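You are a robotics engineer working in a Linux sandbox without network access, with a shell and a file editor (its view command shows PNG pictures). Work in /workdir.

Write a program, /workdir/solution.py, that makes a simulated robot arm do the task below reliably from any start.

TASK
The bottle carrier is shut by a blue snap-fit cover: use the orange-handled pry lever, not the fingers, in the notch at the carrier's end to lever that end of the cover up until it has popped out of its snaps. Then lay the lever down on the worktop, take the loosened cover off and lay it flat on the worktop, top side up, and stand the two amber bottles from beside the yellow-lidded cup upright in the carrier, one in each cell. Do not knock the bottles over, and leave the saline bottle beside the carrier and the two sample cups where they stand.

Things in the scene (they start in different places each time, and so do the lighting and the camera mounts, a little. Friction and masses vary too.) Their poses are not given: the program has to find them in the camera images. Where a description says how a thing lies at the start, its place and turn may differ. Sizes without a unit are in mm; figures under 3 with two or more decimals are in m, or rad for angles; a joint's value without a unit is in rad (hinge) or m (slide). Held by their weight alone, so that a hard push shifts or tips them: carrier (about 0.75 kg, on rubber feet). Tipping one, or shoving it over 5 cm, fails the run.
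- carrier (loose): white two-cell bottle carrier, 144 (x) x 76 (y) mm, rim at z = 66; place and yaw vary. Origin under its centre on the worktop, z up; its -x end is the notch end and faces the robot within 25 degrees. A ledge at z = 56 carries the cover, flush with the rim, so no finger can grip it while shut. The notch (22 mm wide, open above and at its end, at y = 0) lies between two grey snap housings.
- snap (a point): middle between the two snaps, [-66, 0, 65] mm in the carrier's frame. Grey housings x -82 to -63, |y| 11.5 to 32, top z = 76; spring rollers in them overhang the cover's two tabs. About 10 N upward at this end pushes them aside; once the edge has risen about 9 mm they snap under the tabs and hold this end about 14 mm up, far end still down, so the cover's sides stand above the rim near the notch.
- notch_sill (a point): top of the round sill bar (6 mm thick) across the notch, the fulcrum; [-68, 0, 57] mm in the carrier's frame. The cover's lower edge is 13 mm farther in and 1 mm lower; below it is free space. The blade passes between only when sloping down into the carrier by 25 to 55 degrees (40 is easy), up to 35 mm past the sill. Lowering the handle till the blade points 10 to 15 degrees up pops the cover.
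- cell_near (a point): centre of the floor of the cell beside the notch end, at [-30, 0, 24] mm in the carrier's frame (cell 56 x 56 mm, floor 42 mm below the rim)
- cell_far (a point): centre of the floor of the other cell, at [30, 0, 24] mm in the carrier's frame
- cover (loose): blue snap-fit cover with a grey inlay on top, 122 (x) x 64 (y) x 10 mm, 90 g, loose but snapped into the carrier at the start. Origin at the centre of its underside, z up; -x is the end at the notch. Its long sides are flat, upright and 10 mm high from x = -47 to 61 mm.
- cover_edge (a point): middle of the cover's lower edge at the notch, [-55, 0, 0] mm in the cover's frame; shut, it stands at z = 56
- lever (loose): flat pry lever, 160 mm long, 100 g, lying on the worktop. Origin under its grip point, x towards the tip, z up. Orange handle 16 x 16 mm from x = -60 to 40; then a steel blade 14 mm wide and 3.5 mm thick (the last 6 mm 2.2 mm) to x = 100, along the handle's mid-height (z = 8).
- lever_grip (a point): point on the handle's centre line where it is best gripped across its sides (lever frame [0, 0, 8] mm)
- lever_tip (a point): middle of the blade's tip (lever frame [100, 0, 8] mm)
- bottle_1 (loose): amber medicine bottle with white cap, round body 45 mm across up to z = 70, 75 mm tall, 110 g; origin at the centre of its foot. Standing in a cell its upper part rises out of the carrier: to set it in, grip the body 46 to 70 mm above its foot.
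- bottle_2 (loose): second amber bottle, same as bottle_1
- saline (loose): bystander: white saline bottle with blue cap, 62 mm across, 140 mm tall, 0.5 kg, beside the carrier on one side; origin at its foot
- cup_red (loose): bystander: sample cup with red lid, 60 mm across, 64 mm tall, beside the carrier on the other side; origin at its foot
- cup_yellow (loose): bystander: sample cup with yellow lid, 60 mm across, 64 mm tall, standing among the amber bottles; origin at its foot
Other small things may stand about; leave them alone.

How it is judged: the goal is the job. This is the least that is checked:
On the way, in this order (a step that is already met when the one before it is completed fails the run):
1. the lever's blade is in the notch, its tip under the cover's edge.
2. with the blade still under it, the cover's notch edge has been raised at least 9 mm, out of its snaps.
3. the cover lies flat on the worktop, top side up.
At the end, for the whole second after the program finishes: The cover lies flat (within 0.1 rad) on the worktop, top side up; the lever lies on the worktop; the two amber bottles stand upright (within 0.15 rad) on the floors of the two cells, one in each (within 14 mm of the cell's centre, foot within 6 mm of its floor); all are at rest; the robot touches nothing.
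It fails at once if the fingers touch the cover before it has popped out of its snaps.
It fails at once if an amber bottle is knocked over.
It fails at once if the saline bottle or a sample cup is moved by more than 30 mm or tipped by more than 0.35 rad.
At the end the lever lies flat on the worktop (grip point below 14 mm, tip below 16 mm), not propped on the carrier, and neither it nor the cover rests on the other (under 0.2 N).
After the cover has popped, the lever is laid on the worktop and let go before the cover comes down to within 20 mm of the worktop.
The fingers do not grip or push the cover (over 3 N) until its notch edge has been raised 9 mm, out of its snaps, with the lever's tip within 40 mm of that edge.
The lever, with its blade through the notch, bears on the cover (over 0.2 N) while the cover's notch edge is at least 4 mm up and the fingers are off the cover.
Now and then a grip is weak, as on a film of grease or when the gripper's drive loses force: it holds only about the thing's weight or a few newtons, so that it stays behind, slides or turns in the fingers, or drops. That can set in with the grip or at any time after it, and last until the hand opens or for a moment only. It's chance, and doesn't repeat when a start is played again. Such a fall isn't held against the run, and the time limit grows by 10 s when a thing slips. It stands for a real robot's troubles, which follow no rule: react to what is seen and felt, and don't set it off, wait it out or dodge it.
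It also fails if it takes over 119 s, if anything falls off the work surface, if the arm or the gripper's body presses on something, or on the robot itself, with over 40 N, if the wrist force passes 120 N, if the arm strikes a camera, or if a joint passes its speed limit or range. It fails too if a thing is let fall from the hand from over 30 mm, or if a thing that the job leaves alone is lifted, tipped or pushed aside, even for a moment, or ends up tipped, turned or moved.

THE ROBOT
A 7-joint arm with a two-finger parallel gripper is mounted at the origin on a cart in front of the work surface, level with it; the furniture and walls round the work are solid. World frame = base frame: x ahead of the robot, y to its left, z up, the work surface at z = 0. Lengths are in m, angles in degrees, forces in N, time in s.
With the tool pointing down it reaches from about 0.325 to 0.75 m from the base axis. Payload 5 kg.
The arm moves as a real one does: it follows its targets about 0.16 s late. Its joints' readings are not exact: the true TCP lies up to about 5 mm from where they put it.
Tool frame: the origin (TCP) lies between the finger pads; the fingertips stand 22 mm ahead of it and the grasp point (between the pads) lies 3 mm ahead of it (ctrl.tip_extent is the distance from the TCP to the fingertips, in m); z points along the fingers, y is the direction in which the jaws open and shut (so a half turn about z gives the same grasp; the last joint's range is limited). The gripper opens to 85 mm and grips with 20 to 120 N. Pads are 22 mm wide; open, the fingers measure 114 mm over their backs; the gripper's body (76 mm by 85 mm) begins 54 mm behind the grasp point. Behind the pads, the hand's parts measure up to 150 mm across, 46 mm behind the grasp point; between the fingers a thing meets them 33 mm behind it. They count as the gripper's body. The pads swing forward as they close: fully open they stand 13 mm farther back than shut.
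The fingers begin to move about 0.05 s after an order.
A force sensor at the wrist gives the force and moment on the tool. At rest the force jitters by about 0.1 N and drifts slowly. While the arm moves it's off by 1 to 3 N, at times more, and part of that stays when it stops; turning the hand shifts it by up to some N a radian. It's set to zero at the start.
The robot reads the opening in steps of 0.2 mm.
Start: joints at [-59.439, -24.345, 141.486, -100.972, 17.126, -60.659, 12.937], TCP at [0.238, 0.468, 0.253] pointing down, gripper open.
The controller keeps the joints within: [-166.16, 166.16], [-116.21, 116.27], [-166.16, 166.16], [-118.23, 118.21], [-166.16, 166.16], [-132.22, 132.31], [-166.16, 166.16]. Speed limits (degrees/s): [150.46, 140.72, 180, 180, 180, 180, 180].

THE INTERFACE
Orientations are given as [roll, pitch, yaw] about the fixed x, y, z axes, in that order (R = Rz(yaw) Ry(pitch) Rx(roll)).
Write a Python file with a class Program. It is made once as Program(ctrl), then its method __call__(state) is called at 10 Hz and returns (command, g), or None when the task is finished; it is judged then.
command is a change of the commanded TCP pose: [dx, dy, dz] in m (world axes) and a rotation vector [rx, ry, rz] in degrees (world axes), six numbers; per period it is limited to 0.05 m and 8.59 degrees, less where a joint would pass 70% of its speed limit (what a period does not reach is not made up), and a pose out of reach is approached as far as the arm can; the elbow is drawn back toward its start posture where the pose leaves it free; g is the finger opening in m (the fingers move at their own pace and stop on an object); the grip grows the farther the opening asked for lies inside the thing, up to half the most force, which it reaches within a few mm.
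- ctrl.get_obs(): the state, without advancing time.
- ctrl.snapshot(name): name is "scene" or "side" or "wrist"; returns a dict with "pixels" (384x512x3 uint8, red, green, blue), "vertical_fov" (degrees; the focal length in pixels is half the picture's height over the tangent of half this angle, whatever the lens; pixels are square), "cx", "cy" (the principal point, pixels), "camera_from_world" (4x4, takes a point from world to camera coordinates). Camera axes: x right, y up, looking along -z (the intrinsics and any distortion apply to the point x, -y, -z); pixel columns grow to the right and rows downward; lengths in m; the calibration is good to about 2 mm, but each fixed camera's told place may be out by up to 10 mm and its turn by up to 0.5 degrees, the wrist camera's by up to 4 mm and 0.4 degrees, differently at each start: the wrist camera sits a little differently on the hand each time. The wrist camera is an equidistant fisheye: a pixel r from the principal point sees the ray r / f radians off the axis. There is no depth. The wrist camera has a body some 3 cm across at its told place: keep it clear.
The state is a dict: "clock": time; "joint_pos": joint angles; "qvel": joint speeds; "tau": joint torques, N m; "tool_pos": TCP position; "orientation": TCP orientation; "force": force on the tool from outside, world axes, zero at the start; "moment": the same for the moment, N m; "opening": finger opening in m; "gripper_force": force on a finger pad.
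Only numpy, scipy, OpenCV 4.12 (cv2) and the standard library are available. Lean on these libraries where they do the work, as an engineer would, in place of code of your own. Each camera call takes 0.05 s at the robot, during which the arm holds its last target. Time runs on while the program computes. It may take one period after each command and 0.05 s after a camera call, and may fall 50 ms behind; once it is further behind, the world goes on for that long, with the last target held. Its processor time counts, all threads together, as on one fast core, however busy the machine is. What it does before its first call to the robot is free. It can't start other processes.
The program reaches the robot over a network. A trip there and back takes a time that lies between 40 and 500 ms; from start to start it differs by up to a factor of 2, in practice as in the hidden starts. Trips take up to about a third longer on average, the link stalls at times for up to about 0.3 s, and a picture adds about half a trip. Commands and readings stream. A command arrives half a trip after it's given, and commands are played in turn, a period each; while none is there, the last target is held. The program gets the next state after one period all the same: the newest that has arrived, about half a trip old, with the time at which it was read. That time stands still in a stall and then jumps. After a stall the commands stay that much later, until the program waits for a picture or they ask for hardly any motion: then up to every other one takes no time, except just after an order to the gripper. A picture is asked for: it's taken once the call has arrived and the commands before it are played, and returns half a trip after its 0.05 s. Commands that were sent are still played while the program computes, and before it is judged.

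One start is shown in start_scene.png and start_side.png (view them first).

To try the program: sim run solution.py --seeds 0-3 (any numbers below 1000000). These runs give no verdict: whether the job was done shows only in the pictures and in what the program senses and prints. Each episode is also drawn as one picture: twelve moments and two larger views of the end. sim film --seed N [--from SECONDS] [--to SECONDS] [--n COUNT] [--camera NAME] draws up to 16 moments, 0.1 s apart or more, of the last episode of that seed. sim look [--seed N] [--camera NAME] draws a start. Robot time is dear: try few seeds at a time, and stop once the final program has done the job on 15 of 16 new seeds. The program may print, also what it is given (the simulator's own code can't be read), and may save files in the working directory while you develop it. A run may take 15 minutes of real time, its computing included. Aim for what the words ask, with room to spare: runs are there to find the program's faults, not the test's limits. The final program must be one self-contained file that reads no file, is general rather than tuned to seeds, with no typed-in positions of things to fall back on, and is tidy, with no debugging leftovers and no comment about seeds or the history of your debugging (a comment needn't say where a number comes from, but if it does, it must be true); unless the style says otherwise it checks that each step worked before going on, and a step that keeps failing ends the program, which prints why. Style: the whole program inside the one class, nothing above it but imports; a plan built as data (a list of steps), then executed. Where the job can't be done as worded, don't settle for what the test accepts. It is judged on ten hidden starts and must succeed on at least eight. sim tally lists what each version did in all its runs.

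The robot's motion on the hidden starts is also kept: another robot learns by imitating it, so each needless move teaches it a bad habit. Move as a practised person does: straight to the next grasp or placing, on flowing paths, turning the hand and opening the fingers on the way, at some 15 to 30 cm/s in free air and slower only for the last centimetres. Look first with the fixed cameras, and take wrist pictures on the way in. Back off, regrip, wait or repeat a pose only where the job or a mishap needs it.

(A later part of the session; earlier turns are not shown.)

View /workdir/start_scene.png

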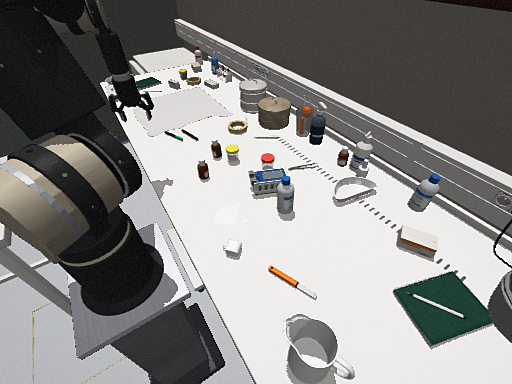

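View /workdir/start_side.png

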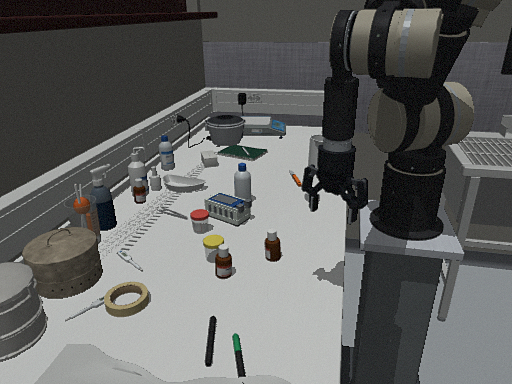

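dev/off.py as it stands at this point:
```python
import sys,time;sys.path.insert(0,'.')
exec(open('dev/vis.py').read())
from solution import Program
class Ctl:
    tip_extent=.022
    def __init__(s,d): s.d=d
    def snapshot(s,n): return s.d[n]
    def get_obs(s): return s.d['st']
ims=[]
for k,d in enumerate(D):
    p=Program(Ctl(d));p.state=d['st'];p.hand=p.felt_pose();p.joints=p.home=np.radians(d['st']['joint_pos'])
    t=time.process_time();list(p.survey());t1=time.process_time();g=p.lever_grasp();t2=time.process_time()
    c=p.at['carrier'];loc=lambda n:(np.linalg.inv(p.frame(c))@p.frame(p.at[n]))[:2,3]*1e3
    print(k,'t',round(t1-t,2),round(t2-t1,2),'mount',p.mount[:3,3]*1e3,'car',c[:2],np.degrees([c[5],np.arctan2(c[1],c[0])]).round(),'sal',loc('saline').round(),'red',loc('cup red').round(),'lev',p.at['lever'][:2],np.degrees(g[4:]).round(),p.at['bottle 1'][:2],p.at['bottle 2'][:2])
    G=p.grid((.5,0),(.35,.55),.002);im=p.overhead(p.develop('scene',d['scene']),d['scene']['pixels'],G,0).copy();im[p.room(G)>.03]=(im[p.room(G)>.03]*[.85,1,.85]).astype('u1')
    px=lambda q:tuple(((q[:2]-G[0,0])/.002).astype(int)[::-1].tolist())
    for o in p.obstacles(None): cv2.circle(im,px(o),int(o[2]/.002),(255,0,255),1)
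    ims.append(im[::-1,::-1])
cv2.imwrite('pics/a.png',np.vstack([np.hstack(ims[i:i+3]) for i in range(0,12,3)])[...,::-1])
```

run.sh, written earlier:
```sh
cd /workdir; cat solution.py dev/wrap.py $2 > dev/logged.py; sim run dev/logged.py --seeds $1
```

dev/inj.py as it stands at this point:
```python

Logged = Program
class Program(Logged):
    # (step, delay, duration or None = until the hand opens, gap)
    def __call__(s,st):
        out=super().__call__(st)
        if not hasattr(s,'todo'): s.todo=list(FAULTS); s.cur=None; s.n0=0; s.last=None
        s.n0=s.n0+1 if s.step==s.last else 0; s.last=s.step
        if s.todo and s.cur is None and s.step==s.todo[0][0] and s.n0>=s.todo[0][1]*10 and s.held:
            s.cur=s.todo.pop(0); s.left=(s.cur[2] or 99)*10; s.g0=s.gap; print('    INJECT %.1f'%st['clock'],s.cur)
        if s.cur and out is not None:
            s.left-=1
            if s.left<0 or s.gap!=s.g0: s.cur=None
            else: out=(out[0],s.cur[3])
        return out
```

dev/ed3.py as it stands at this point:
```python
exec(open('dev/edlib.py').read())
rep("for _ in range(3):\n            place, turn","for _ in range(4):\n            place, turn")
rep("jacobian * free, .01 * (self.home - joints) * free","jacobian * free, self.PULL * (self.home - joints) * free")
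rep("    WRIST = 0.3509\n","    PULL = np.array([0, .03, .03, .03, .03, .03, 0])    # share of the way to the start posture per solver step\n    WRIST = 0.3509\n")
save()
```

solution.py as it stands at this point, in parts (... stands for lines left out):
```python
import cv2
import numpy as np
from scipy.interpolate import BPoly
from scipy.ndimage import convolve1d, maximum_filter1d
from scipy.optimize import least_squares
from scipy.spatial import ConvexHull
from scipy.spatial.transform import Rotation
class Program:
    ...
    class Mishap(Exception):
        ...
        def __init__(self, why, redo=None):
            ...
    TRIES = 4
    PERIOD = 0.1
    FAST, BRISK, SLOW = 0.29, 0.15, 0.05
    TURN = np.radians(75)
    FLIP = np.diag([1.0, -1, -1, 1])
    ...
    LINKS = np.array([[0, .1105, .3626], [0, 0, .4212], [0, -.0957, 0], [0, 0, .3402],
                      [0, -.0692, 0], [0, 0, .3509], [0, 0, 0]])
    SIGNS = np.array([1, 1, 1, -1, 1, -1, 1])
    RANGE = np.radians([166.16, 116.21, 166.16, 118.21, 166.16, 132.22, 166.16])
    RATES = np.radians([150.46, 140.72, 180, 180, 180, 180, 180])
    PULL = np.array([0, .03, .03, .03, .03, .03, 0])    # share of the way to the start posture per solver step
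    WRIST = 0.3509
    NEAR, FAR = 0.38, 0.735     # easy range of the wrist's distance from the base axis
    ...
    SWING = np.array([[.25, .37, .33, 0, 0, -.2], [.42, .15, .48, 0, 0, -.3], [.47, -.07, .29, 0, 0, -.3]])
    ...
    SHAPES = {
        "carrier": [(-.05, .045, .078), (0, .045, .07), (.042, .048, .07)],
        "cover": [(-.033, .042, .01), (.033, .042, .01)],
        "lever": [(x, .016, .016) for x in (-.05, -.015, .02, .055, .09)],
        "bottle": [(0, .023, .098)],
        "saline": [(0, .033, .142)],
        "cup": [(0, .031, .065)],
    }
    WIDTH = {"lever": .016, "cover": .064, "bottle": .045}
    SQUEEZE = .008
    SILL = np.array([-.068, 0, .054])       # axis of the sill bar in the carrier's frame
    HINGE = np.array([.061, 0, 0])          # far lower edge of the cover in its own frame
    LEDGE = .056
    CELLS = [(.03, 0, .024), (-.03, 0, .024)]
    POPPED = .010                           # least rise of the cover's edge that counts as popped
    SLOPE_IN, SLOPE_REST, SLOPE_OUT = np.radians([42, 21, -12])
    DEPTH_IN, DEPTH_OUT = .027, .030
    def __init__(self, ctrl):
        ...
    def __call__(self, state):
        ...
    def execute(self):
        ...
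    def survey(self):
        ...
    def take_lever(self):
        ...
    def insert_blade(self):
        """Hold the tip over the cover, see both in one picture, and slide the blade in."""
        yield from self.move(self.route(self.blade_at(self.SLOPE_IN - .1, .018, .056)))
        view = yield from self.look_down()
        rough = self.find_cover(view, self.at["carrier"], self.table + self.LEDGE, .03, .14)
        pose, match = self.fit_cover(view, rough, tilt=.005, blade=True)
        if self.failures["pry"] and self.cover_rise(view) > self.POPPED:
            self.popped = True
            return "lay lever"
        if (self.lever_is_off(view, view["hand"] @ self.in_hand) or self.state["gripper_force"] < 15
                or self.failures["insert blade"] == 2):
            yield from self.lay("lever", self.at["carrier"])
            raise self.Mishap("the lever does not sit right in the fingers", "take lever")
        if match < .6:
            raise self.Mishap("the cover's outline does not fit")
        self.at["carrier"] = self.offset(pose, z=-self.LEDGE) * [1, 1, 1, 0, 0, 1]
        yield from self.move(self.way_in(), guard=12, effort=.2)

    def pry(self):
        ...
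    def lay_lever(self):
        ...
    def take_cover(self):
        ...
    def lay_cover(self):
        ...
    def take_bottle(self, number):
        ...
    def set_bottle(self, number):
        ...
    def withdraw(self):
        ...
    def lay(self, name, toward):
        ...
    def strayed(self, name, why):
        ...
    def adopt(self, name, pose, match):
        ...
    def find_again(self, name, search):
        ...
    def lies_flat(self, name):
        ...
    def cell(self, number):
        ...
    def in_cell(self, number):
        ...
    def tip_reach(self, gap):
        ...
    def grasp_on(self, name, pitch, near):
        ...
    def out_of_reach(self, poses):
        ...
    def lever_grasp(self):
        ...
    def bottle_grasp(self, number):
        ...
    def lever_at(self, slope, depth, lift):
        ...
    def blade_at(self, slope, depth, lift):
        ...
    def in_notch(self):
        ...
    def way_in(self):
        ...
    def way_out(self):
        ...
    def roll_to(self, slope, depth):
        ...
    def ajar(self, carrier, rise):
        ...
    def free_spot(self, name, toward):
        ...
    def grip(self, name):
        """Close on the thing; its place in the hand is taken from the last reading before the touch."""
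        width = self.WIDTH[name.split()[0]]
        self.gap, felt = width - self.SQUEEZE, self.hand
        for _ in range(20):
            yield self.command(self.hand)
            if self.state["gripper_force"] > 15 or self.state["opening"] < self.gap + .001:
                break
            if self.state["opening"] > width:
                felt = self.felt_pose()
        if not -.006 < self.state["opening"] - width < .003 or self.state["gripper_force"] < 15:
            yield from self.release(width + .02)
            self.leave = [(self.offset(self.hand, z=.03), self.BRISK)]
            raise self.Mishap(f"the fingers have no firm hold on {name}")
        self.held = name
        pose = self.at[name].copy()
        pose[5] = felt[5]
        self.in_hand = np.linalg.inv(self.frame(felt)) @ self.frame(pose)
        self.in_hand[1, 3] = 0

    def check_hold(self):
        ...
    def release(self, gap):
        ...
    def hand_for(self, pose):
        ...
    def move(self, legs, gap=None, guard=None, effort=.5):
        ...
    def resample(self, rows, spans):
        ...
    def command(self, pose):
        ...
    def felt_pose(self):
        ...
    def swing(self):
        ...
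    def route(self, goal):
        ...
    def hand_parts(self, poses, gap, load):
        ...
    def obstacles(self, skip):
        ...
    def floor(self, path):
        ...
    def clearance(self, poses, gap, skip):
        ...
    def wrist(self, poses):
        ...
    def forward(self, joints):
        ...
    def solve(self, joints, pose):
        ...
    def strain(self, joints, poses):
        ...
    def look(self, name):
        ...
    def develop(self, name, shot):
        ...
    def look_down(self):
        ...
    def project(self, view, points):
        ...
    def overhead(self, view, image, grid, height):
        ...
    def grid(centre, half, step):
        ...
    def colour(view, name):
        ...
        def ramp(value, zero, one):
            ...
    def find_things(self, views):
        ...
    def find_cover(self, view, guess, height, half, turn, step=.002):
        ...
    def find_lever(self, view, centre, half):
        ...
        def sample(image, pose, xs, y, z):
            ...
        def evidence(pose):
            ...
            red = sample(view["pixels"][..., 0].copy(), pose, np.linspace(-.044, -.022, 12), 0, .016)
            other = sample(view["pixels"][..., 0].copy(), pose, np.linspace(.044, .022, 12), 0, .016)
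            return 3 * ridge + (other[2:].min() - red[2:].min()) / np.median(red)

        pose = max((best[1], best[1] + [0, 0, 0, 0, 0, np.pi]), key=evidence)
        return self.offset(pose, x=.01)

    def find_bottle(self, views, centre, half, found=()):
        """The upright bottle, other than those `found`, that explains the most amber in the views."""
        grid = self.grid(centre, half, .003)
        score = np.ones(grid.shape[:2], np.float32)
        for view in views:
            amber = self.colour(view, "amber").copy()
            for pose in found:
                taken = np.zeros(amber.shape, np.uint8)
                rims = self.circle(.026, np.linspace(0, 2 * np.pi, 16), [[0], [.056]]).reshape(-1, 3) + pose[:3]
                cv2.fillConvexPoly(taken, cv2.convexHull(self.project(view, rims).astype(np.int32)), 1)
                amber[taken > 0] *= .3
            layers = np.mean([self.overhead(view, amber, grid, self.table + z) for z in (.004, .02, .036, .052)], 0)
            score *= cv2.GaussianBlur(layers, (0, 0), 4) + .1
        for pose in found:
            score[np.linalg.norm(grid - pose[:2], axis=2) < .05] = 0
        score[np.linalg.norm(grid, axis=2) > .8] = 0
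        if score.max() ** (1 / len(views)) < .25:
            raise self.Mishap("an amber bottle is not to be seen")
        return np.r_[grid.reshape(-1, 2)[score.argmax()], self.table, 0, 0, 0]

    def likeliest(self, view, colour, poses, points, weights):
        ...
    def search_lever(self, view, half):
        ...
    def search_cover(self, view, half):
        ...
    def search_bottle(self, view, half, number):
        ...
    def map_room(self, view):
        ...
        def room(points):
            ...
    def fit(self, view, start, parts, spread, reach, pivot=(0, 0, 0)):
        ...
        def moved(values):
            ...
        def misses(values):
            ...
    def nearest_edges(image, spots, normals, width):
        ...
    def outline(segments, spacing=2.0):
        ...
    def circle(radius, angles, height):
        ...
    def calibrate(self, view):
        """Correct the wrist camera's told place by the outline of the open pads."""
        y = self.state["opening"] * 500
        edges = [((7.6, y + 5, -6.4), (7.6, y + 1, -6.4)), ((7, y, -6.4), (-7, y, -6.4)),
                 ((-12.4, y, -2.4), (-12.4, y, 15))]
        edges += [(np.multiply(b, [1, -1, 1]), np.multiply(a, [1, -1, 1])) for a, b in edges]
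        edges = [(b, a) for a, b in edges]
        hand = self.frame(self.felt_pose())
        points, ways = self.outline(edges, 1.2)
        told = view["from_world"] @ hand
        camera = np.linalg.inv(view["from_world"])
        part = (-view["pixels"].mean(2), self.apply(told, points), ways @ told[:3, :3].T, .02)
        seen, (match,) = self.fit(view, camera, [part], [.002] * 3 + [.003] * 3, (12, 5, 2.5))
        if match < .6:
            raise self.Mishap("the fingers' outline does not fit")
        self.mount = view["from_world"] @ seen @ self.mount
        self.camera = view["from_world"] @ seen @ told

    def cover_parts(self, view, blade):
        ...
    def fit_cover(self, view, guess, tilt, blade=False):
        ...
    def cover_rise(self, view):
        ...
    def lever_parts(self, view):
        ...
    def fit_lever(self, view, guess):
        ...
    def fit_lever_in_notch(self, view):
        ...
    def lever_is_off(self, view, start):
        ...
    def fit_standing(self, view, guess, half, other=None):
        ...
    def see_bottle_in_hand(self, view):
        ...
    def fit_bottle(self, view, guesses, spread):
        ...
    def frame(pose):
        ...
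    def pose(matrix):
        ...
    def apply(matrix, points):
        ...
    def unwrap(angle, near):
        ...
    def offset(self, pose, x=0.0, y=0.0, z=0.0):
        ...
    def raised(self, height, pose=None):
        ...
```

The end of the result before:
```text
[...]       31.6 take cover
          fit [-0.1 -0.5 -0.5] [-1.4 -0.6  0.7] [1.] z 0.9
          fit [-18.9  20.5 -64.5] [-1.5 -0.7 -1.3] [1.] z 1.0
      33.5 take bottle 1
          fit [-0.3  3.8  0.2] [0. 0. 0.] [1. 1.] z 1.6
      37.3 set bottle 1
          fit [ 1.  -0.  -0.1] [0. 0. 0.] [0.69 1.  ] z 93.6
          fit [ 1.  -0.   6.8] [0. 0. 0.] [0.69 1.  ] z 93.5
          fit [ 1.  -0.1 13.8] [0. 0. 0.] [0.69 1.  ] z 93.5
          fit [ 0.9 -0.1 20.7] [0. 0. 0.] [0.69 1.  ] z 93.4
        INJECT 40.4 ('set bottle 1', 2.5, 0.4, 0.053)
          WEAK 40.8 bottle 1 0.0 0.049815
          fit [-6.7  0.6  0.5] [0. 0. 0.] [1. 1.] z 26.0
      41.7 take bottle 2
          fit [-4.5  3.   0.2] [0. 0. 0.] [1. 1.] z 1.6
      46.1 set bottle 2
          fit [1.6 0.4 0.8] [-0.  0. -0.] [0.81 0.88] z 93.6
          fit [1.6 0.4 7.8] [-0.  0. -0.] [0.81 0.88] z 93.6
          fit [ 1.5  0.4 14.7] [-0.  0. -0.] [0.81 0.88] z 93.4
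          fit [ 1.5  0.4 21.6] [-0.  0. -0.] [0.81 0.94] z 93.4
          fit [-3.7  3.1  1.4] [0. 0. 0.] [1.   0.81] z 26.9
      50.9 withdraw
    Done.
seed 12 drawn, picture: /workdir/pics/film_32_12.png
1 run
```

```bash
cd /workdir && rm -f dev/verbose; python3 - <<'EOF'
s=open('/workdir/dev/inj.py').read()
s=s.replace("            if s.left<0 or","            if s.cur[2] is None and len(s.L)>6 and all(l[0]['gripper_force']==0 for l in s.L[-5:]): s.left=-1\n            if s.left<0 or")
open('/workdir/dev/inj.py','w').write(s)
EOF
(cat dev/inj.py; echo "FAULTS=[('insert blade',.8,None,.0159),('pry',.1,None,.0159),('lay cover',.5,None,.0638),('set bottle 2',.9,None,.0444)]") > dev/i1.py; bash dev/run.sh 18,19 dev/i1.py
```

```text
seed 18: ran (52.7 s, 0.38 s of it while the program computed)
  peaks (forces smoothed over 0.04 s; joint_speed as a share of its limit): {'wrist_N': 38.45, 'joint_speed': 0.54}
  printed:
      0.0 survey
      0.8 take lever
    log 1e7e5
      7.4 insert blade
        INJECT 8.2 ('insert blade', 0.8, None, 0.0159)
          WEAK 8.5 lever 4.824071601033211 0.015795
    13.4 s, insert blade: the lever does not sit right in the fingers
      13.4 take lever
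      16.1 insert blade
      20.0 pry
        INJECT 20.1 ('pry', 0.1, None, 0.0159)
          WEAK 20.4 lever 3.471183478832245 0.015795
      24.0 lay lever
      26.9 take cover
      30.3 lay cover
        INJECT 30.8 ('lay cover', 0.5, None, 0.0638)
          WEAK 31.1 cover 6.115319654345512 0.063909
      33.5 take bottle 1
      36.7 set bottle 1
      41.4 take bottle 2
      45.7 set bottle 2
        INJECT 46.6 ('set bottle 2', 0.9, None, 0.0444)
          WEAK 46.9 bottle 2 1.908239168322723 0.044469
      50.3 withdraw
    Done.
seed 19: ran (54.09 s, 0.35 s of it while the program computed)
  peaks (forces smoothed over 0.04 s; joint_speed as a share of its limit): {'wrist_N': 39.49, 'joint_speed': 0.51}
  printed:
      0.0 survey
      1.0 take lever
    log 83347
      7.5 insert blade
        INJECT 8.3 ('insert blade', 0.8, None, 0.0159)
          WEAK 8.7 lever 3.1388552114367485 0.015795
    13.0 s, insert blade: the lever does not sit right in the fingers
      13.0 take lever
      16.0 insert blade
      20.1 pry
        INJECT 20.2 ('pry', 0.1, None, 0.0159)
          WEAK 20.5 lever 7.067746818065643 0.015795
      24.2 lay lever
      27.2 take cover
      30.6 lay cover
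        INJECT 31.1 ('lay cover', 0.5, None, 0.0638)
          WEAK 31.5 cover 5.5779533833265305 0.063909
      33.6 take bottle 1
      37.2 set bottle 1
      42.0 take bottle 2
      46.7 set bottle 2
        INJECT 47.6 ('set bottle 2', 0.9, None, 0.0444)
          WEAK 48.0 bottle 2 7.237847014653198 0.043497
      51.5 withdraw
    Done.
seed 18 drawn, picture: /workdir/pics/film_34_18.png
seed 19 drawn, picture: /workdir/pics/film_34_19.png
2 run
```

```bash
cd /workdir && cat > dev/ed14.py <<'EOF'
exec(open('dev/edlib.py').read())
rep('''        self.gap, felt = width - self.SQUEEZE, self.hand
''','''        self.gap, felt, touching = width - self.SQUEEZE, self.hand, 0
''')
rep('''            if self.state["gripper_force"] > 15 or self.state["opening"] < self.gap + .001:
''','''            touching += self.state["gripper_force"] > 0
            if self.state["gripper_force"] > self.FIRM or self.state["opening"] < self.gap + .001 or touching > 4:
''')
rep('''self.state["gripper_force"] < 15''','''self.state["gripper_force"] < self.FIRM''')
rep('''    SQUEEZE = .008
''','''    SQUEEZE = .008                          # how far inside a thing the fingers are sent
    FIRM = 15                               # least pad force of a good grip
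''')
save()
EOF
python3 dev/ed14.py; sed -n 1,420p solution.py; awk 'length>120{print FILENAME": "FNR}' solution.py; python3 -m pyflakes solution.py
```

```text
import cv2
import numpy as np
from scipy.interpolate import BPoly
from scipy.ndimage import convolve1d, maximum_filter1d
from scipy.optimize import least_squares
from scipy.spatial import ConvexHull
from scipy.spatial.transform import Rotation


class Program:
    """Pry the carrier's cover open, take it off and stand two amber bottles in the carrier.

    A pose is [x, y, z, roll, pitch, yaw] in m and rad; frame() makes its 4x4 matrix. The hand's
    frame is the tool frame turned over: z runs up the hand and x points to the camera's side, so a
    hand that points straight down has no roll or pitch, and pitch leans it toward its camera.
    """

    class Mishap(Exception):
        """A step did not work; `redo` names the step to go back to (default: the same one)."""

        def __init__(self, why, redo=None):
            super().__init__(why)
            self.redo = redo

    TRIES = 4
    PERIOD = 0.1
    FAST, BRISK, SLOW = 0.29, 0.15, 0.05
    TURN = np.radians(75)
    FLIP = np.diag([1.0, -1, -1, 1])

    # The arm: link offsets and joint directions (fitted to its readings), ranges and speed limits.
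    LINKS = np.array([[0, .1105, .3626], [0, 0, .4212], [0, -.0957, 0], [0, 0, .3402],
                      [0, -.0692, 0], [0, 0, .3509], [0, 0, 0]])
    SIGNS = np.array([1, 1, 1, -1, 1, -1, 1])
    RANGE = np.radians([166.16, 116.21, 166.16, 118.21, 166.16, 132.22, 166.16])
    RATES = np.radians([150.46, 140.72, 180, 180, 180, 180, 180])
    PULL = np.array([0, .03, .03, .03, .03, .03, 0])    # share of the way to the start posture per solver step
    WRIST = 0.3509
    NEAR, FAR = 0.38, 0.735     # easy range of the wrist's distance from the base axis
    # In its start posture the arm leans its shoulder back and cannot reach low near the base or far
    # to the right. A first swing along this Bezier curve, over the top where the upper arm stands
    # upright, tips the shoulder forward, and from there the arm reaches all of the worktop.
    SWING = np.array([[.25, .37, .33, 0, 0, -.2], [.42, .15, .48, 0, 0, -.3], [.47, -.07, .29, 0, 0, -.3]])

    # Things as upright cylinders along their own x axis: (x, radius, height).
    SHAPES = {
        "carrier": [(-.05, .045, .078), (0, .045, .07), (.042, .048, .07)],
        "cover": [(-.033, .042, .01), (.033, .042, .01)],
        "lever": [(x, .016, .016) for x in (-.05, -.015, .02, .055, .09)],
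        "bottle": [(0, .023, .098)],
        "saline": [(0, .033, .142)],
        "cup": [(0, .031, .065)],
    }
    WIDTH = {"lever": .016, "cover": .064, "bottle": .045}
    SQUEEZE = .008                          # how far inside a thing the fingers are sent
    FIRM = 15                               # least pad force of a good grip
    SILL = np.array([-.068, 0, .054])       # axis of the sill bar in the carrier's frame
    HINGE = np.array([.061, 0, 0])          # far lower edge of the cover in its own frame
    LEDGE = .056
    CELLS = [(.03, 0, .024), (-.03, 0, .024)]
    POPPED = .010                           # least rise of the cover's edge that counts as popped
    SLOPE_IN, SLOPE_REST, SLOPE_OUT = np.radians([42, 21, -12])
    DEPTH_IN, DEPTH_OUT = .027, .030

    def __init__(self, ctrl):
        self.ctrl = ctrl
        self.plan = [
            ("survey", self.survey, ()),
            ("take lever", self.take_lever, ()),
            ("insert blade", self.insert_blade, ()),
            ("pry", self.pry, ()),
            ("lay lever", self.lay_lever, ()),
            ("take cover", self.take_cover, ()),
            ("lay cover", self.lay_cover, ()),
            ("take bottle 1", self.take_bottle, (1,)),
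            ("set bottle 1", self.set_bottle, (1,)),
            ("take bottle 2", self.take_bottle, (2,)),
            ("set bottle 2", self.set_bottle, (2,)),
            ("withdraw", self.withdraw, ()),
        ]
        self.failures = {name: 0 for name, _, _ in self.plan}
        self.at = {}                # poses of the things
        self.astray = set()         # things that are no longer where self.at puts them
        self.held = None            # name of the thing in the hand
        self.in_hand = None         # its frame in the hand's frame
        self.popped = False
        self.leave = []             # legs that take the hand clear; they open the next move
        self.gap = .085
        self.mount = np.eye(4)      # true wrist camera frame from the told one
        self.table = 0.0            # the worktop's height as the arm's readings put it
        self.state = self.hand = self.joints = self.home = self.camera = self.room = None
        self.runner = self.execute()

    def __call__(self, state):
        self.state = state
        return next(self.runner, None)

    def execute(self):
        """Run the plan. A step may return the name of the step to go on with."""
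        self.hand = self.felt_pose()
        self.joints = self.home = np.radians(self.state["joint_pos"])
        names = list(self.failures)
        index = 0
        while index < len(self.plan):
            name, action, args = self.plan[index]
            try:
                jump = yield from action(*args)
                index = names.index(jump) if jump else index + 1
            except self.Mishap as mishap:
                self.failures[name] += 1
                print(f"{self.state['clock']:.1f} s, {name}: {mishap}")
                if self.failures[name] >= self.TRIES:
                    print(f"Giving up: '{name}' failed {self.TRIES} times.")
                    return
                index = names.index(mishap.redo or name)
        print("Done.")

    # ------------------------------------------------------------------ steps

    def survey(self):
        """Find everything with the fixed cameras and calibrate the wrist camera on the fingers."""
        views = [self.look("scene"), self.look("side")]
        self.calibrate(self.look("wrist"))
        self.find_things(views)
        self.map_room(views[0])
        yield from ()

    def take_lever(self):
        if "lever" in self.astray:
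            yield from self.find_again("lever", self.search_lever)
            if self.popped and self.lies_flat("lever"):
                return "take cover"
        if self.joints[1] < 0:
            self.leave = self.swing()
        flat = self.lies_flat("lever")
        grasp = self.lever_grasp()
        yield from self.move(self.route(self.offset(grasp, z=.075)), gap=.045, effort=.62)
        view = yield from self.look_down()
        if self.joints[1] < 0:
            raise self.Mishap("the shoulder has not tipped forward")
        self.adopt("lever", *self.search_lever(view, .12))
        if flat:
            self.table = self.at["lever"][2]
        grasp = self.grasp_on("lever", grasp[4], grasp[5])
        yield from self.move([(self.offset(grasp, z=.03), self.BRISK), (grasp, .07)], gap=.036, guard=12)
        yield from self.grip("lever")
        if not flat and not self.popped:
            return "pry"
        self.leave = [(self.raised(.04), self.BRISK)] if flat else self.way_out()
        return "lay lever" if self.popped else None

    def insert_blade(self):
        """Hold the tip over the cover, see both in one picture, and slide the blade in."""
        yield from self.move(self.route(self.blade_at(self.SLOPE_IN - .1, .018, .056)))
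        view = yield from self.look_down()
        rough = self.find_cover(view, self.at["carrier"], self.table + self.LEDGE, .03, .14)
        pose, match = self.fit_cover(view, rough, tilt=.005, blade=True)
        if self.failures["pry"] and self.cover_rise(view) > self.POPPED:
            self.popped = True
            return "lay lever"
        if (self.lever_is_off(view, view["hand"] @ self.in_hand) or self.state["gripper_force"] < self.FIRM
                or self.failures["insert blade"] == 2):
            yield from self.lay("lever", self.at["carrier"])
            raise self.Mishap("the lever does not sit right in the fingers", "take lever")
        if match < .6:
            raise self.Mishap("the cover's outline does not fit")
        self.at["carrier"] = self.offset(pose, z=-self.LEDGE) * [1, 1, 1, 0, 0, 1]
        yield from self.move(self.way_in(), guard=12, effort=.2)

    def pry(self):
        yield from self.move(self.roll_to(self.SLOPE_OUT, self.DEPTH_OUT), guard=30, effort=.25)
        view = yield from self.look_down()
        self.popped = self.cover_rise(view) > self.POPPED
        if self.lever_is_off(view, view["hand"] @ self.in_hand):
            pose, match = self.fit_lever_in_notch(view)
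            if match > .5:
                self.in_hand = np.linalg.inv(view["hand"]) @ self.frame(pose)
                if not self.popped:
                    slope = max(pose[4], self.SLOPE_REST)
                    yield from self.move(self.roll_to(slope, self.in_notch()[1]), effort=.25)
                    yield from self.release(.045)
                    self.leave = [(self.offset(self.hand, z=.03), self.BRISK)]
                    raise self.Mishap("the lever has slipped in the fingers", "take lever")
        if not self.popped:
            self.leave = self.roll_to(self.SLOPE_IN, self.DEPTH_IN) + self.way_in()[-2::-1]
            raise self.Mishap("the cover has not popped", "insert blade")
        self.leave = self.way_out()

    def lay_lever(self):
        yield from self.lay("lever", self.at["carrier"])

    def take_cover(self):
        undisturbed = "cover" not in self.at
        if undisturbed:
            self.at["cover"] = self.ajar(self.at["carrier"], .014)
        elif "cover" in self.astray:
            yield from self.find_again("cover", self.search_cover)
            if self.lies_flat("cover"):
                return "take bottle 1"
        grasp = self.grasp_on("cover", 0, self.at["carrier"][5])
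        yield from self.move(self.route(self.offset(grasp, x=.01, z=.06)), gap=.085)
        view = yield from self.look_down()
        self.adopt("cover", *self.fit_cover(view, self.at["cover"], tilt=.03))
        if undisturbed and self.at["cover"][4] < .05:
            del self.at["cover"]
            self.popped = False
            raise self.Mishap("the cover is still shut", "take lever")
        if undisturbed:
            hinge = self.offset(self.at["cover"], *self.HINGE) * [1, 1, 1, 0, 0, 1]
            self.at["carrier"] = self.offset(hinge, x=-self.HINGE[0], z=-self.LEDGE)
            self.table = self.at["carrier"][2]
        grasp = self.grasp_on("cover", 0, grasp[5])
        yield from self.move([(self.raised(.022, grasp), self.BRISK), (grasp, .06)], gap=.078, guard=12)
        yield from self.grip("cover")
        self.leave = [(self.raised(.015), .07), (self.raised(.04), self.BRISK)]

    def lay_cover(self):
        yield from self.lay("cover", self.at["bottle 1"])

    def take_bottle(self, number):
        name = f"bottle {number}"
        if name in self.astray:
            yield from self.find_again(name, lambda view, half: self.search_bottle(view, half, number))
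        if self.in_cell(number):
            return f"set {name}"
        grasp = self.bottle_grasp(number)
        yield from self.move(self.route(self.offset(grasp, x=-.01, z=.068)), gap=.075)
        view = yield from self.look_down()
        self.adopt(name, *self.fit_standing(view, np.r_[self.at[name][:2], self.table], .04))
        grasp = self.grasp_on(name, grasp[4], grasp[5])
        yield from self.move([(self.raised(.04, grasp), self.BRISK), (grasp, .1)], gap=.066, guard=10)
        yield from self.grip(name)
        self.leave = [(self.raised(.015), .1), (self.raised(.065), .2)]

    def set_bottle(self, number):
        if not self.held:
            return
        cell = self.cell(number)
        yield from self.move(self.route(self.hand_for(self.raised(.066, cell))))
        view = yield from self.look_down()
        self.see_bottle_in_hand(view)
        goal = self.hand_for(self.raised(.003, cell))
        yield from self.move([(self.raised(.03, goal), .07), (self.raised(.01, goal), .1), (goal, self.SLOW)],
                             guard=10)
        view = yield from self.release(.062)
        self.leave = [(self.raised(.06), self.BRISK)]
        name = f"bottle {number}"
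        self.at[name], match = self.fit_standing(view, cell, .012)
        if match < .45 or not self.in_cell(number):
            raise self.strayed(name, "does not stand in its cell")

    def withdraw(self):
        yield from self.move([(self.raised(.08), self.BRISK)])

    def lay(self, name, toward):
        """Lay the held thing flat on a free spot that is on the way to `toward`, and see it lie there."""
        spot = self.free_spot(name, toward)
        goal = self.hand_for(self.raised(.002, spot))
        legs = self.route(self.raised(.045, goal)) + [(self.raised(.012, goal), self.BRISK), (goal, .04)]
        yield from self.move(legs)
        view = yield from self.release(self.WIDTH[name] + .016)
        self.leave = [(self.raised(.035), self.BRISK)]
        self.at[name] = spot
        if name == "lever":
            missing = self.lever_is_off(view, self.frame(spot))
        else:
            self.at[name], match = self.fit_cover(view, spot, .03)
            missing = match < .5 or not self.lies_flat(name)
        if missing:
            raise self.strayed(name, "does not lie where it was laid")

    def strayed(self, name, why):
        """The mishap that has the thing looked for and taken again."""
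        self.astray.add(name)
        return self.Mishap(f"{name} {why}", f"take {name}")

    def adopt(self, name, pose, match):
        """Take a measured pose for the thing if its outline fits and it is about where it was."""
        if match < .6 or np.linalg.norm(pose[:3] - self.at[name][:3]) > .05:
            raise self.strayed(name, "is not under the hand")
        self.at[name] = pose

    def find_again(self, name, search):
        """Look for a stray thing from above its last place, and failing that with a fixed camera."""
        for _ in range(2):
            above = self.offset(np.r_[self.at[name][:2], self.table + .18, 0, 0, self.hand[5]], x=-.03)
            radius = np.hypot(*above[:2])
            above[:2] *= np.clip(radius, self.NEAR, self.FAR - .04) / radius
            yield from self.move(self.route(above), gap=.085)
            pose, match = search((yield from self.look_down()), .16)
            if match >= .6:
                self.at[name] = pose
                self.astray.discard(name)
                return
            pose, _ = search(self.look("scene"), .4)
            if pose is None or np.hypot(*(pose - self.at[name])[:2]) < .03:
                break
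            self.at[name] = pose
        raise self.Mishap(f"{name} is not to be found in a pose that can be gripped")

    def lies_flat(self, name):
        return abs(self.at[name][2] - self.table) < .007 and np.abs(self.at[name][3:5]).max() < .06

    def cell(self, number):
        return self.offset(self.at["carrier"], *self.CELLS[number - 1])

    def in_cell(self, number):
        return np.linalg.norm((self.at[f"bottle {number}"] - self.cell(number))[:3]) < .013

    # ------------------------------------------------------------------ grasps and places

    def tip_reach(self, gap):
        """How far the fingertips stand ahead of the TCP; the pads swing forward as they close."""
        return self.ctrl.tip_extent - .0572 + np.sqrt(.0575 ** 2 - (gap / 2 - .0055) ** 2)

    def grasp_on(self, name, pitch, near):
        """The hand's pose for gripping a thing; the pads' lowest corner keeps a set height on it."""
        kind, pose = name.split()[0], self.at[name].copy()
        x, corner, contact = {"lever": (.01, .003, .007), "cover": (-.014, .002, .004),
                              "bottle": (0, .047, .012)}[kind]
        if kind == "bottle":
            pose[5] = near
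        tilt = pitch - pose[4]
        height = corner + .011 * abs(np.sin(tilt)) + contact * np.cos(tilt)
        centre = self.offset(pose, x=x, z=height)
        centre[3:] = 0, pitch, self.unwrap(pose[5], near)
        return self.offset(centre, z=self.tip_reach(self.WIDTH[kind]) - contact)

    def out_of_reach(self, poses):
        radii = np.hypot(*self.wrist(poses).T)
        return np.maximum(0, np.maximum(self.NEAR - radii, radii - self.FAR))

    def lever_grasp(self):
        """Lean the hand on the lever so that the wrist stays within reach all through the pry."""
        lever = self.at["lever"]
        wanted = np.radians(np.interp(np.hypot(*self.at["carrier"][:2]), [.46, .66], [13, -4]))
        if not self.lies_flat("lever"):
            return self.grasp_on("lever", max(lever[4] + wanted, -.2), self.at["carrier"][5])
        bearing = np.arctan2(lever[1], lever[0])
        yaw = self.unwrap(lever[5], bearing)
        yaws = [yaw] + [yaw - np.sign(yaw - bearing) * 2 * np.pi] * int(abs(yaw - bearing) > 2)
        joints, _ = self.strain(self.joints, [pose for pose, _ in self.leave])
        best = None
        for change in np.radians([0, -4, 4, -8, 8]):
            for near in yaws:
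                grasp = self.grasp_on("lever", wanted + change, near)
                path = [pose for pose, _ in self.route(self.offset(grasp, z=.075))[1::2]] + [grasp]
                cost = (self.strain(joints, path)[1] + abs(change) + .02 * abs(near - bearing)
                        + 100 * max(0, .015 - self.clearance([grasp], .04, "lever")[0]))
                if best is None or cost < best[0]:
                    best = cost, grasp
            if best[0] < .15:
                break
        return best[1]

    def bottle_grasp(self, number):
        """Turn the jaws to keep clear of the neighbours; lean only as far as the reach demands."""
        name = f"bottle {number}"
        cell = self.cell(number)
        bearing = np.arctan2(self.at[name][1], self.at[name][0])
        grasps = np.array([self.grasp_on(name, pitch, yaw) for pitch in np.radians([0, -5, -10, 5, 10])
                           for yaw in bearing + np.radians(np.arange(-100, 81, 12))])
        cost = (np.abs(grasps[:, 5] - cell[5]) + .5 * np.abs(grasps[:, 5] - self.hand[5]) + 4 * np.abs(grasps[:, 4])
                + 150 * np.maximum(0, .025 - self.clearance(grasps, .07, name)) + 150 * self.out_of_reach(grasps))
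        return grasps[np.argmin(cost)]

    def lever_at(self, slope, depth, lift):
        """The lever's pose with its tip `depth` past the sill and its blade `lift` above it."""
        sill = self.offset(self.at["carrier"], *self.SILL)
        sill[4] = slope
        return self.offset(sill, x=depth - .1, z=.003 + .00175 + lift - .008)

    def blade_at(self, slope, depth, lift):
        return self.hand_for(self.lever_at(slope, depth, lift))

    def in_notch(self):
        """The slope of the held lever and how far its tip lies past the sill."""
        lever = self.frame(self.hand) @ self.in_hand
        sill = self.offset(self.at["carrier"], *self.SILL)[:3]
        return self.pose(lever)[4], .1 - self.apply(np.linalg.inv(lever), sill)[0]

    def way_in(self):
        """Legs that slide the blade down between the sill and the cover's edge."""
        return [(self.blade_at(self.SLOPE_IN, depth, lift), speed) for depth, lift, speed in
                [(-.006, .026, .1), (-.005, .0016, self.SLOW), (self.DEPTH_IN, .0014, .04)]]

    def way_out(self):
        """Legs that draw the blade out from under the popped cover."""
        out = self.blade_at(max(self.in_notch()[0], self.SLOPE_OUT) + .12, -.012, .002)
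        return [(out, .08), (self.raised(.015, out), self.BRISK)]

    def roll_to(self, slope, depth):
        """Legs that roll the blade over the sill; it is held just off the sill while it is steep."""
        return [(self.blade_at(angle, reach, np.interp(angle, [self.SLOPE_REST, self.SLOPE_IN], [0, .0014])), .06)
                for angle, reach in np.linspace(self.in_notch(), (slope, depth), 12)[1:]]

    def ajar(self, carrier, rise):
        """The cover's pose on the carrier with its notch edge `rise` up."""
        hinge = self.offset(carrier, x=self.HINGE[0], z=self.LEDGE)
        hinge[4] = np.arcsin(rise / .116)
        return self.offset(hinge, *-self.HINGE)

    def free_spot(self, name, toward):
        """The flat pose on the bare worktop that costs the held thing the shortest way."""
        here = self.pose(self.frame(self.hand) @ self.in_hand)
        grid = self.grid((.5, 0), (.3, .5), .015).reshape(-1, 2)
        spots = np.vstack([np.c_[grid, np.tile([self.table, 0, 0, here[5] + turn], (len(grid), 1))]
                           for turn in np.radians([0, -20, 20, -45, 45])])
        margin = np.full(len(spots), np.inf)
        others = self.obstacles(name)
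        for x, radius, _ in self.SHAPES[name]:
            centres = spots[:, :2] + x * np.c_[np.cos(spots[:, 5]), np.sin(spots[:, 5])]
            gaps = np.linalg.norm(centres[:, None] - others[:, :2], axis=2) - others[:, 2]
            margin = np.minimum(margin, np.minimum(self.room(centres), gaps.min(1)) - radius)
        spots, margin = spots[margin > .012], margin[margin > .012]
        if not len(spots):
            raise self.Mishap(f"no room for the {name}")
        hands = self.pose(self.frame(spots) @ np.linalg.inv(self.in_hand))
        way = spots[:, :2] - here[:2]
        tall = self.at["saline"][:2] - here[:2]
solution.py: 783
```

```bash
cd /workdir && sed -n 783p solution.py; cat > dev/t19.py <<'EOF'
exec(open('dev/ld.py').read())
import glob
p=Program(Ctl())
def chain(q):
    turn,place=np.eye(3),np.zeros(3);out=[];ax=[]
    for i,(c,s) in enumerate(zip(np.cos(q),np.sin(q*p.SIGNS))):
        ax.append(turn[:,2-i%2]);turn=turn@([[c,0,s],[0,1,0],[-s,0,c]] if i%2 else [[c,-s,0],[s,c,0],[0,0,1]]);place=place+turn@p.LINKS[i];out.append(place)
    return np.array(out),ax
for f in sorted(glob.glob('data/q_*')):
    L,P=load(f[7:12]);r=[]
    for k in(0,1):
        c=np.linalg.inv(P[k]['shot']['camera_from_world'])[:3,3];best=(9,)
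        for l in L:
            C,ax=chain(np.radians(l[0]['joint_pos']));pts=np.vstack([np.linspace(a,b,8) for a,b in zip(C[:5],C[1:6])]);d=np.linalg.norm(pts-c,axis=1)
            if d.min()<best[0]: best=(round(d.min(),3),d.argmin()//8,l[4],round(l[0]['clock'],1))
        r+=[c,best]
    print(f[7:12],*r,P[3]['at']['lever'][:2])
EOF
python3 dev/t19.py
```

```text
        count, labels = cv2.connectedComponents(cv2.morphologyEx(seen.astype(np.uint8), cv2.MORPH_CLOSE, np.ones((3, 3))))
1e7e5 [ 0.17 -0.55  0.74] (np.float64(0.26), np.int64(1), 'insert blade', 8.4) [0.2  1.26 0.68] (np.float64(0.78), np.int64(2), 'take lever', 0.0) [ 0.37 -0.38]
7d207 [ 0.17 -0.54  0.75] (np.float64(0.261), np.int64(1), 'take lever', 6.4) [0.2  1.27 0.67] (np.float64(0.784), np.int64(2), 'take lever', 1.7) [ 0.47 -0.4 ]
81c52 [ 0.14 -0.56  0.72] (np.float64(0.326), np.int64(1), 'insert blade', 10.0) [0.23 1.25 0.67] (np.float64(0.766), np.int64(2), 'take lever', 1.3) [ 0.45 -0.22]
83347 [ 0.16 -0.57  0.74] (np.float64(0.291), np.int64(1), 'take lever', 5.0) [0.2  1.28 0.65] (np.float64(0.793), np.int64(2), 'take lever', 0.0) [ 0.52 -0.31]
9aaf5 [ 0.15 -0.54  0.74] (np.float64(0.272), np.int64(1), 'take lever', 8.8) [0.2  1.26 0.66] (np.float64(0.775), np.int64(2), 'take lever', 0.0) [ 0.45 -0.3 ]
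cae9f [ 0.16 -0.55  0.72] (np.float64(0.268), np.int64(1), 'take lever', 5.5) [0.22 1.24 0.66] (np.float64(0.762), np.int64(2), 'take lever', 1.1) [ 0.41 -0.24]
d1327 [ 0.16 -0.57  0.73] (np.float64(0.299), np.int64(1), 'insert blade', 11.3) [0.23 1.25 0.67] (np.float64(0.77), np.int64(2), 'take lever', 1.7) [ 0.51 -0.43]
def77 [ 0.16 -0.55  0.72] (np.float64(0.248), np.int64(1), 'insert blade', 8.7) [0.23 1.28 0.65] (np.float64(0.794), np.int64(2), 'take lever', 1.5) [ 0.41 -0.38]
f7e23 [ 0.17 -0.56  0.73] (np.float64(0.248), np.int64(1), 'take lever', 5.1) [0.2  1.24 0.67] (np.float64(0.76), np.int64(2), 'take lever', 0.0) [ 0.5  -0.47]
ff26f [ 0.17 -0.55  0.74] (np.float64(0.247), np.int64(1), 'take lever', 5.4) [0.22 1.25 0.67] (np.float64(0.771), np.int64(2), 'take lever', 1.6) [ 0.46 -0.44]
```

```bash
cd /workdir && cat > dev/ed15.py <<'EOF'
exec(open('dev/edlib.py').read())
rep('''        count, labels = cv2.connectedComponents(cv2.morphologyEx(seen.astype(np.uint8), cv2.MORPH_CLOSE, np.ones((3, 3))))''','''        _, labels = cv2.connectedComponents(cv2.morphologyEx(seen.astype(np.uint8), cv2.MORPH_CLOSE, np.ones((3, 3))))''')
rep('''        edges = [((7.6, y + 5, -6.4), (7.6, y + 1, -6.4)), ((7, y, -6.4), (-7, y, -6.4)),
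                 ((-12.4, y, -2.4), (-12.4, y, 15))]
''','''        edges = [((7.6, y + 1, -6.4), (7.6, y + 5, -6.4)), ((-7, y, -6.4), (7, y, -6.4)),
                 ((-12.4, y, 15), (-12.4, y, -2.4))]
''')
rep('''        edges = [(b, a) for a, b in edges]
''','')
rep("def find_bottle(self, views, centre, half, found=()):","def find_bottle(self, views, centre, half, found):")
save()
EOF
python3 dev/ed15.py; python3 dev/off.py | cut -c1-50 | head -4; sim run solution.py --seeds 100-107
```

```text
0 t 0.11 0.05 mount [ 1.2  -1.32  0.67] car [ 0.5 
1 t 0.1 0.05 mount [-2.64 -0.67  0.14] car [ 0.6  
2 t 0.09 0.05 mount [ 0.59 -1.67 -1.15] car [ 0.63
3 t 0.09 0.05 mount [0.32 0.82 1.82] car [0.56 0.0
seed 100: ran (45.5 s, 0.41 s of it while the program computed)
  peaks (forces smoothed over 0.04 s; joint_speed as a share of its limit): {'wrist_N': 31.18, 'joint_speed': 0.49}
  printed:
    Done.
seed 101: ran (49.68 s, 0.37 s of it while the program computed)
  peaks (forces smoothed over 0.04 s; joint_speed as a share of its limit): {'wrist_N': 48.7, 'joint_speed': 0.49}
  printed:
    Done.
seed 102: ran (45.06 s, 0.33 s of it while the program computed)
  peaks (forces smoothed over 0.04 s; joint_speed as a share of its limit): {'wrist_N': 26.52, 'joint_speed': 0.49}
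  printed:
    Done.
seed 103: ran (44.64 s, 0.28 s of it while the program computed)
  peaks (forces smoothed over 0.04 s; joint_speed as a share of its limit): {'wrist_N': 38.59, 'joint_speed': 0.49}
  printed:
    Done.
seed 104: ran (44.3 s, 0.33 s of it while the program computed)
  peaks (forces smoothed over 0.04 s; joint_speed as a share of its limit): {'wrist_N': 47.17, 'joint_speed': 0.51}
  printed:
    Done.
seed 105: ran (45.08 s, 0.24 s of it while the program computed)
  peaks (forces smoothed over 0.04 s; joint_speed as a share of its limit): {'wrist_N': 37.88, 'joint_speed': 0.49}
  printed:
    Done.
seed 106: ran (46.93 s, 0.31 s of it while the program computed)
  peaks (forces smoothed over 0.04 s; joint_speed as a share of its limit): {'wrist_N': 23.62, 'joint_speed': 0.49}
  printed:
    Done.
seed 107: ran (46.23 s, 0.25 s of it while the program computed)
  peaks (forces smoothed over 0.04 s; joint_speed as a share of its limit): {'wrist_N': 29.94, 'joint_speed': 0.49}
  printed:
    Done.
seed 100 drawn, picture: /workdir/pics/film_42_100.png
seed 101 drawn, picture: /workdir/pics/film_42_101.png
seed 102 drawn, picture: /workdir/pics/film_42_102.png
seed 103 drawn, picture: /workdir/pics/film_42_103.png
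seed 104 drawn, picture: /workdir/pics/film_42_104.png
seed 105 drawn, picture: /workdir/pics/film_42_105.png
seed 106 drawn, picture: /workdir/pics/film_42_106.png
seed 107 drawn, picture: /workdir/pics/film_42_107.png
8 run
```

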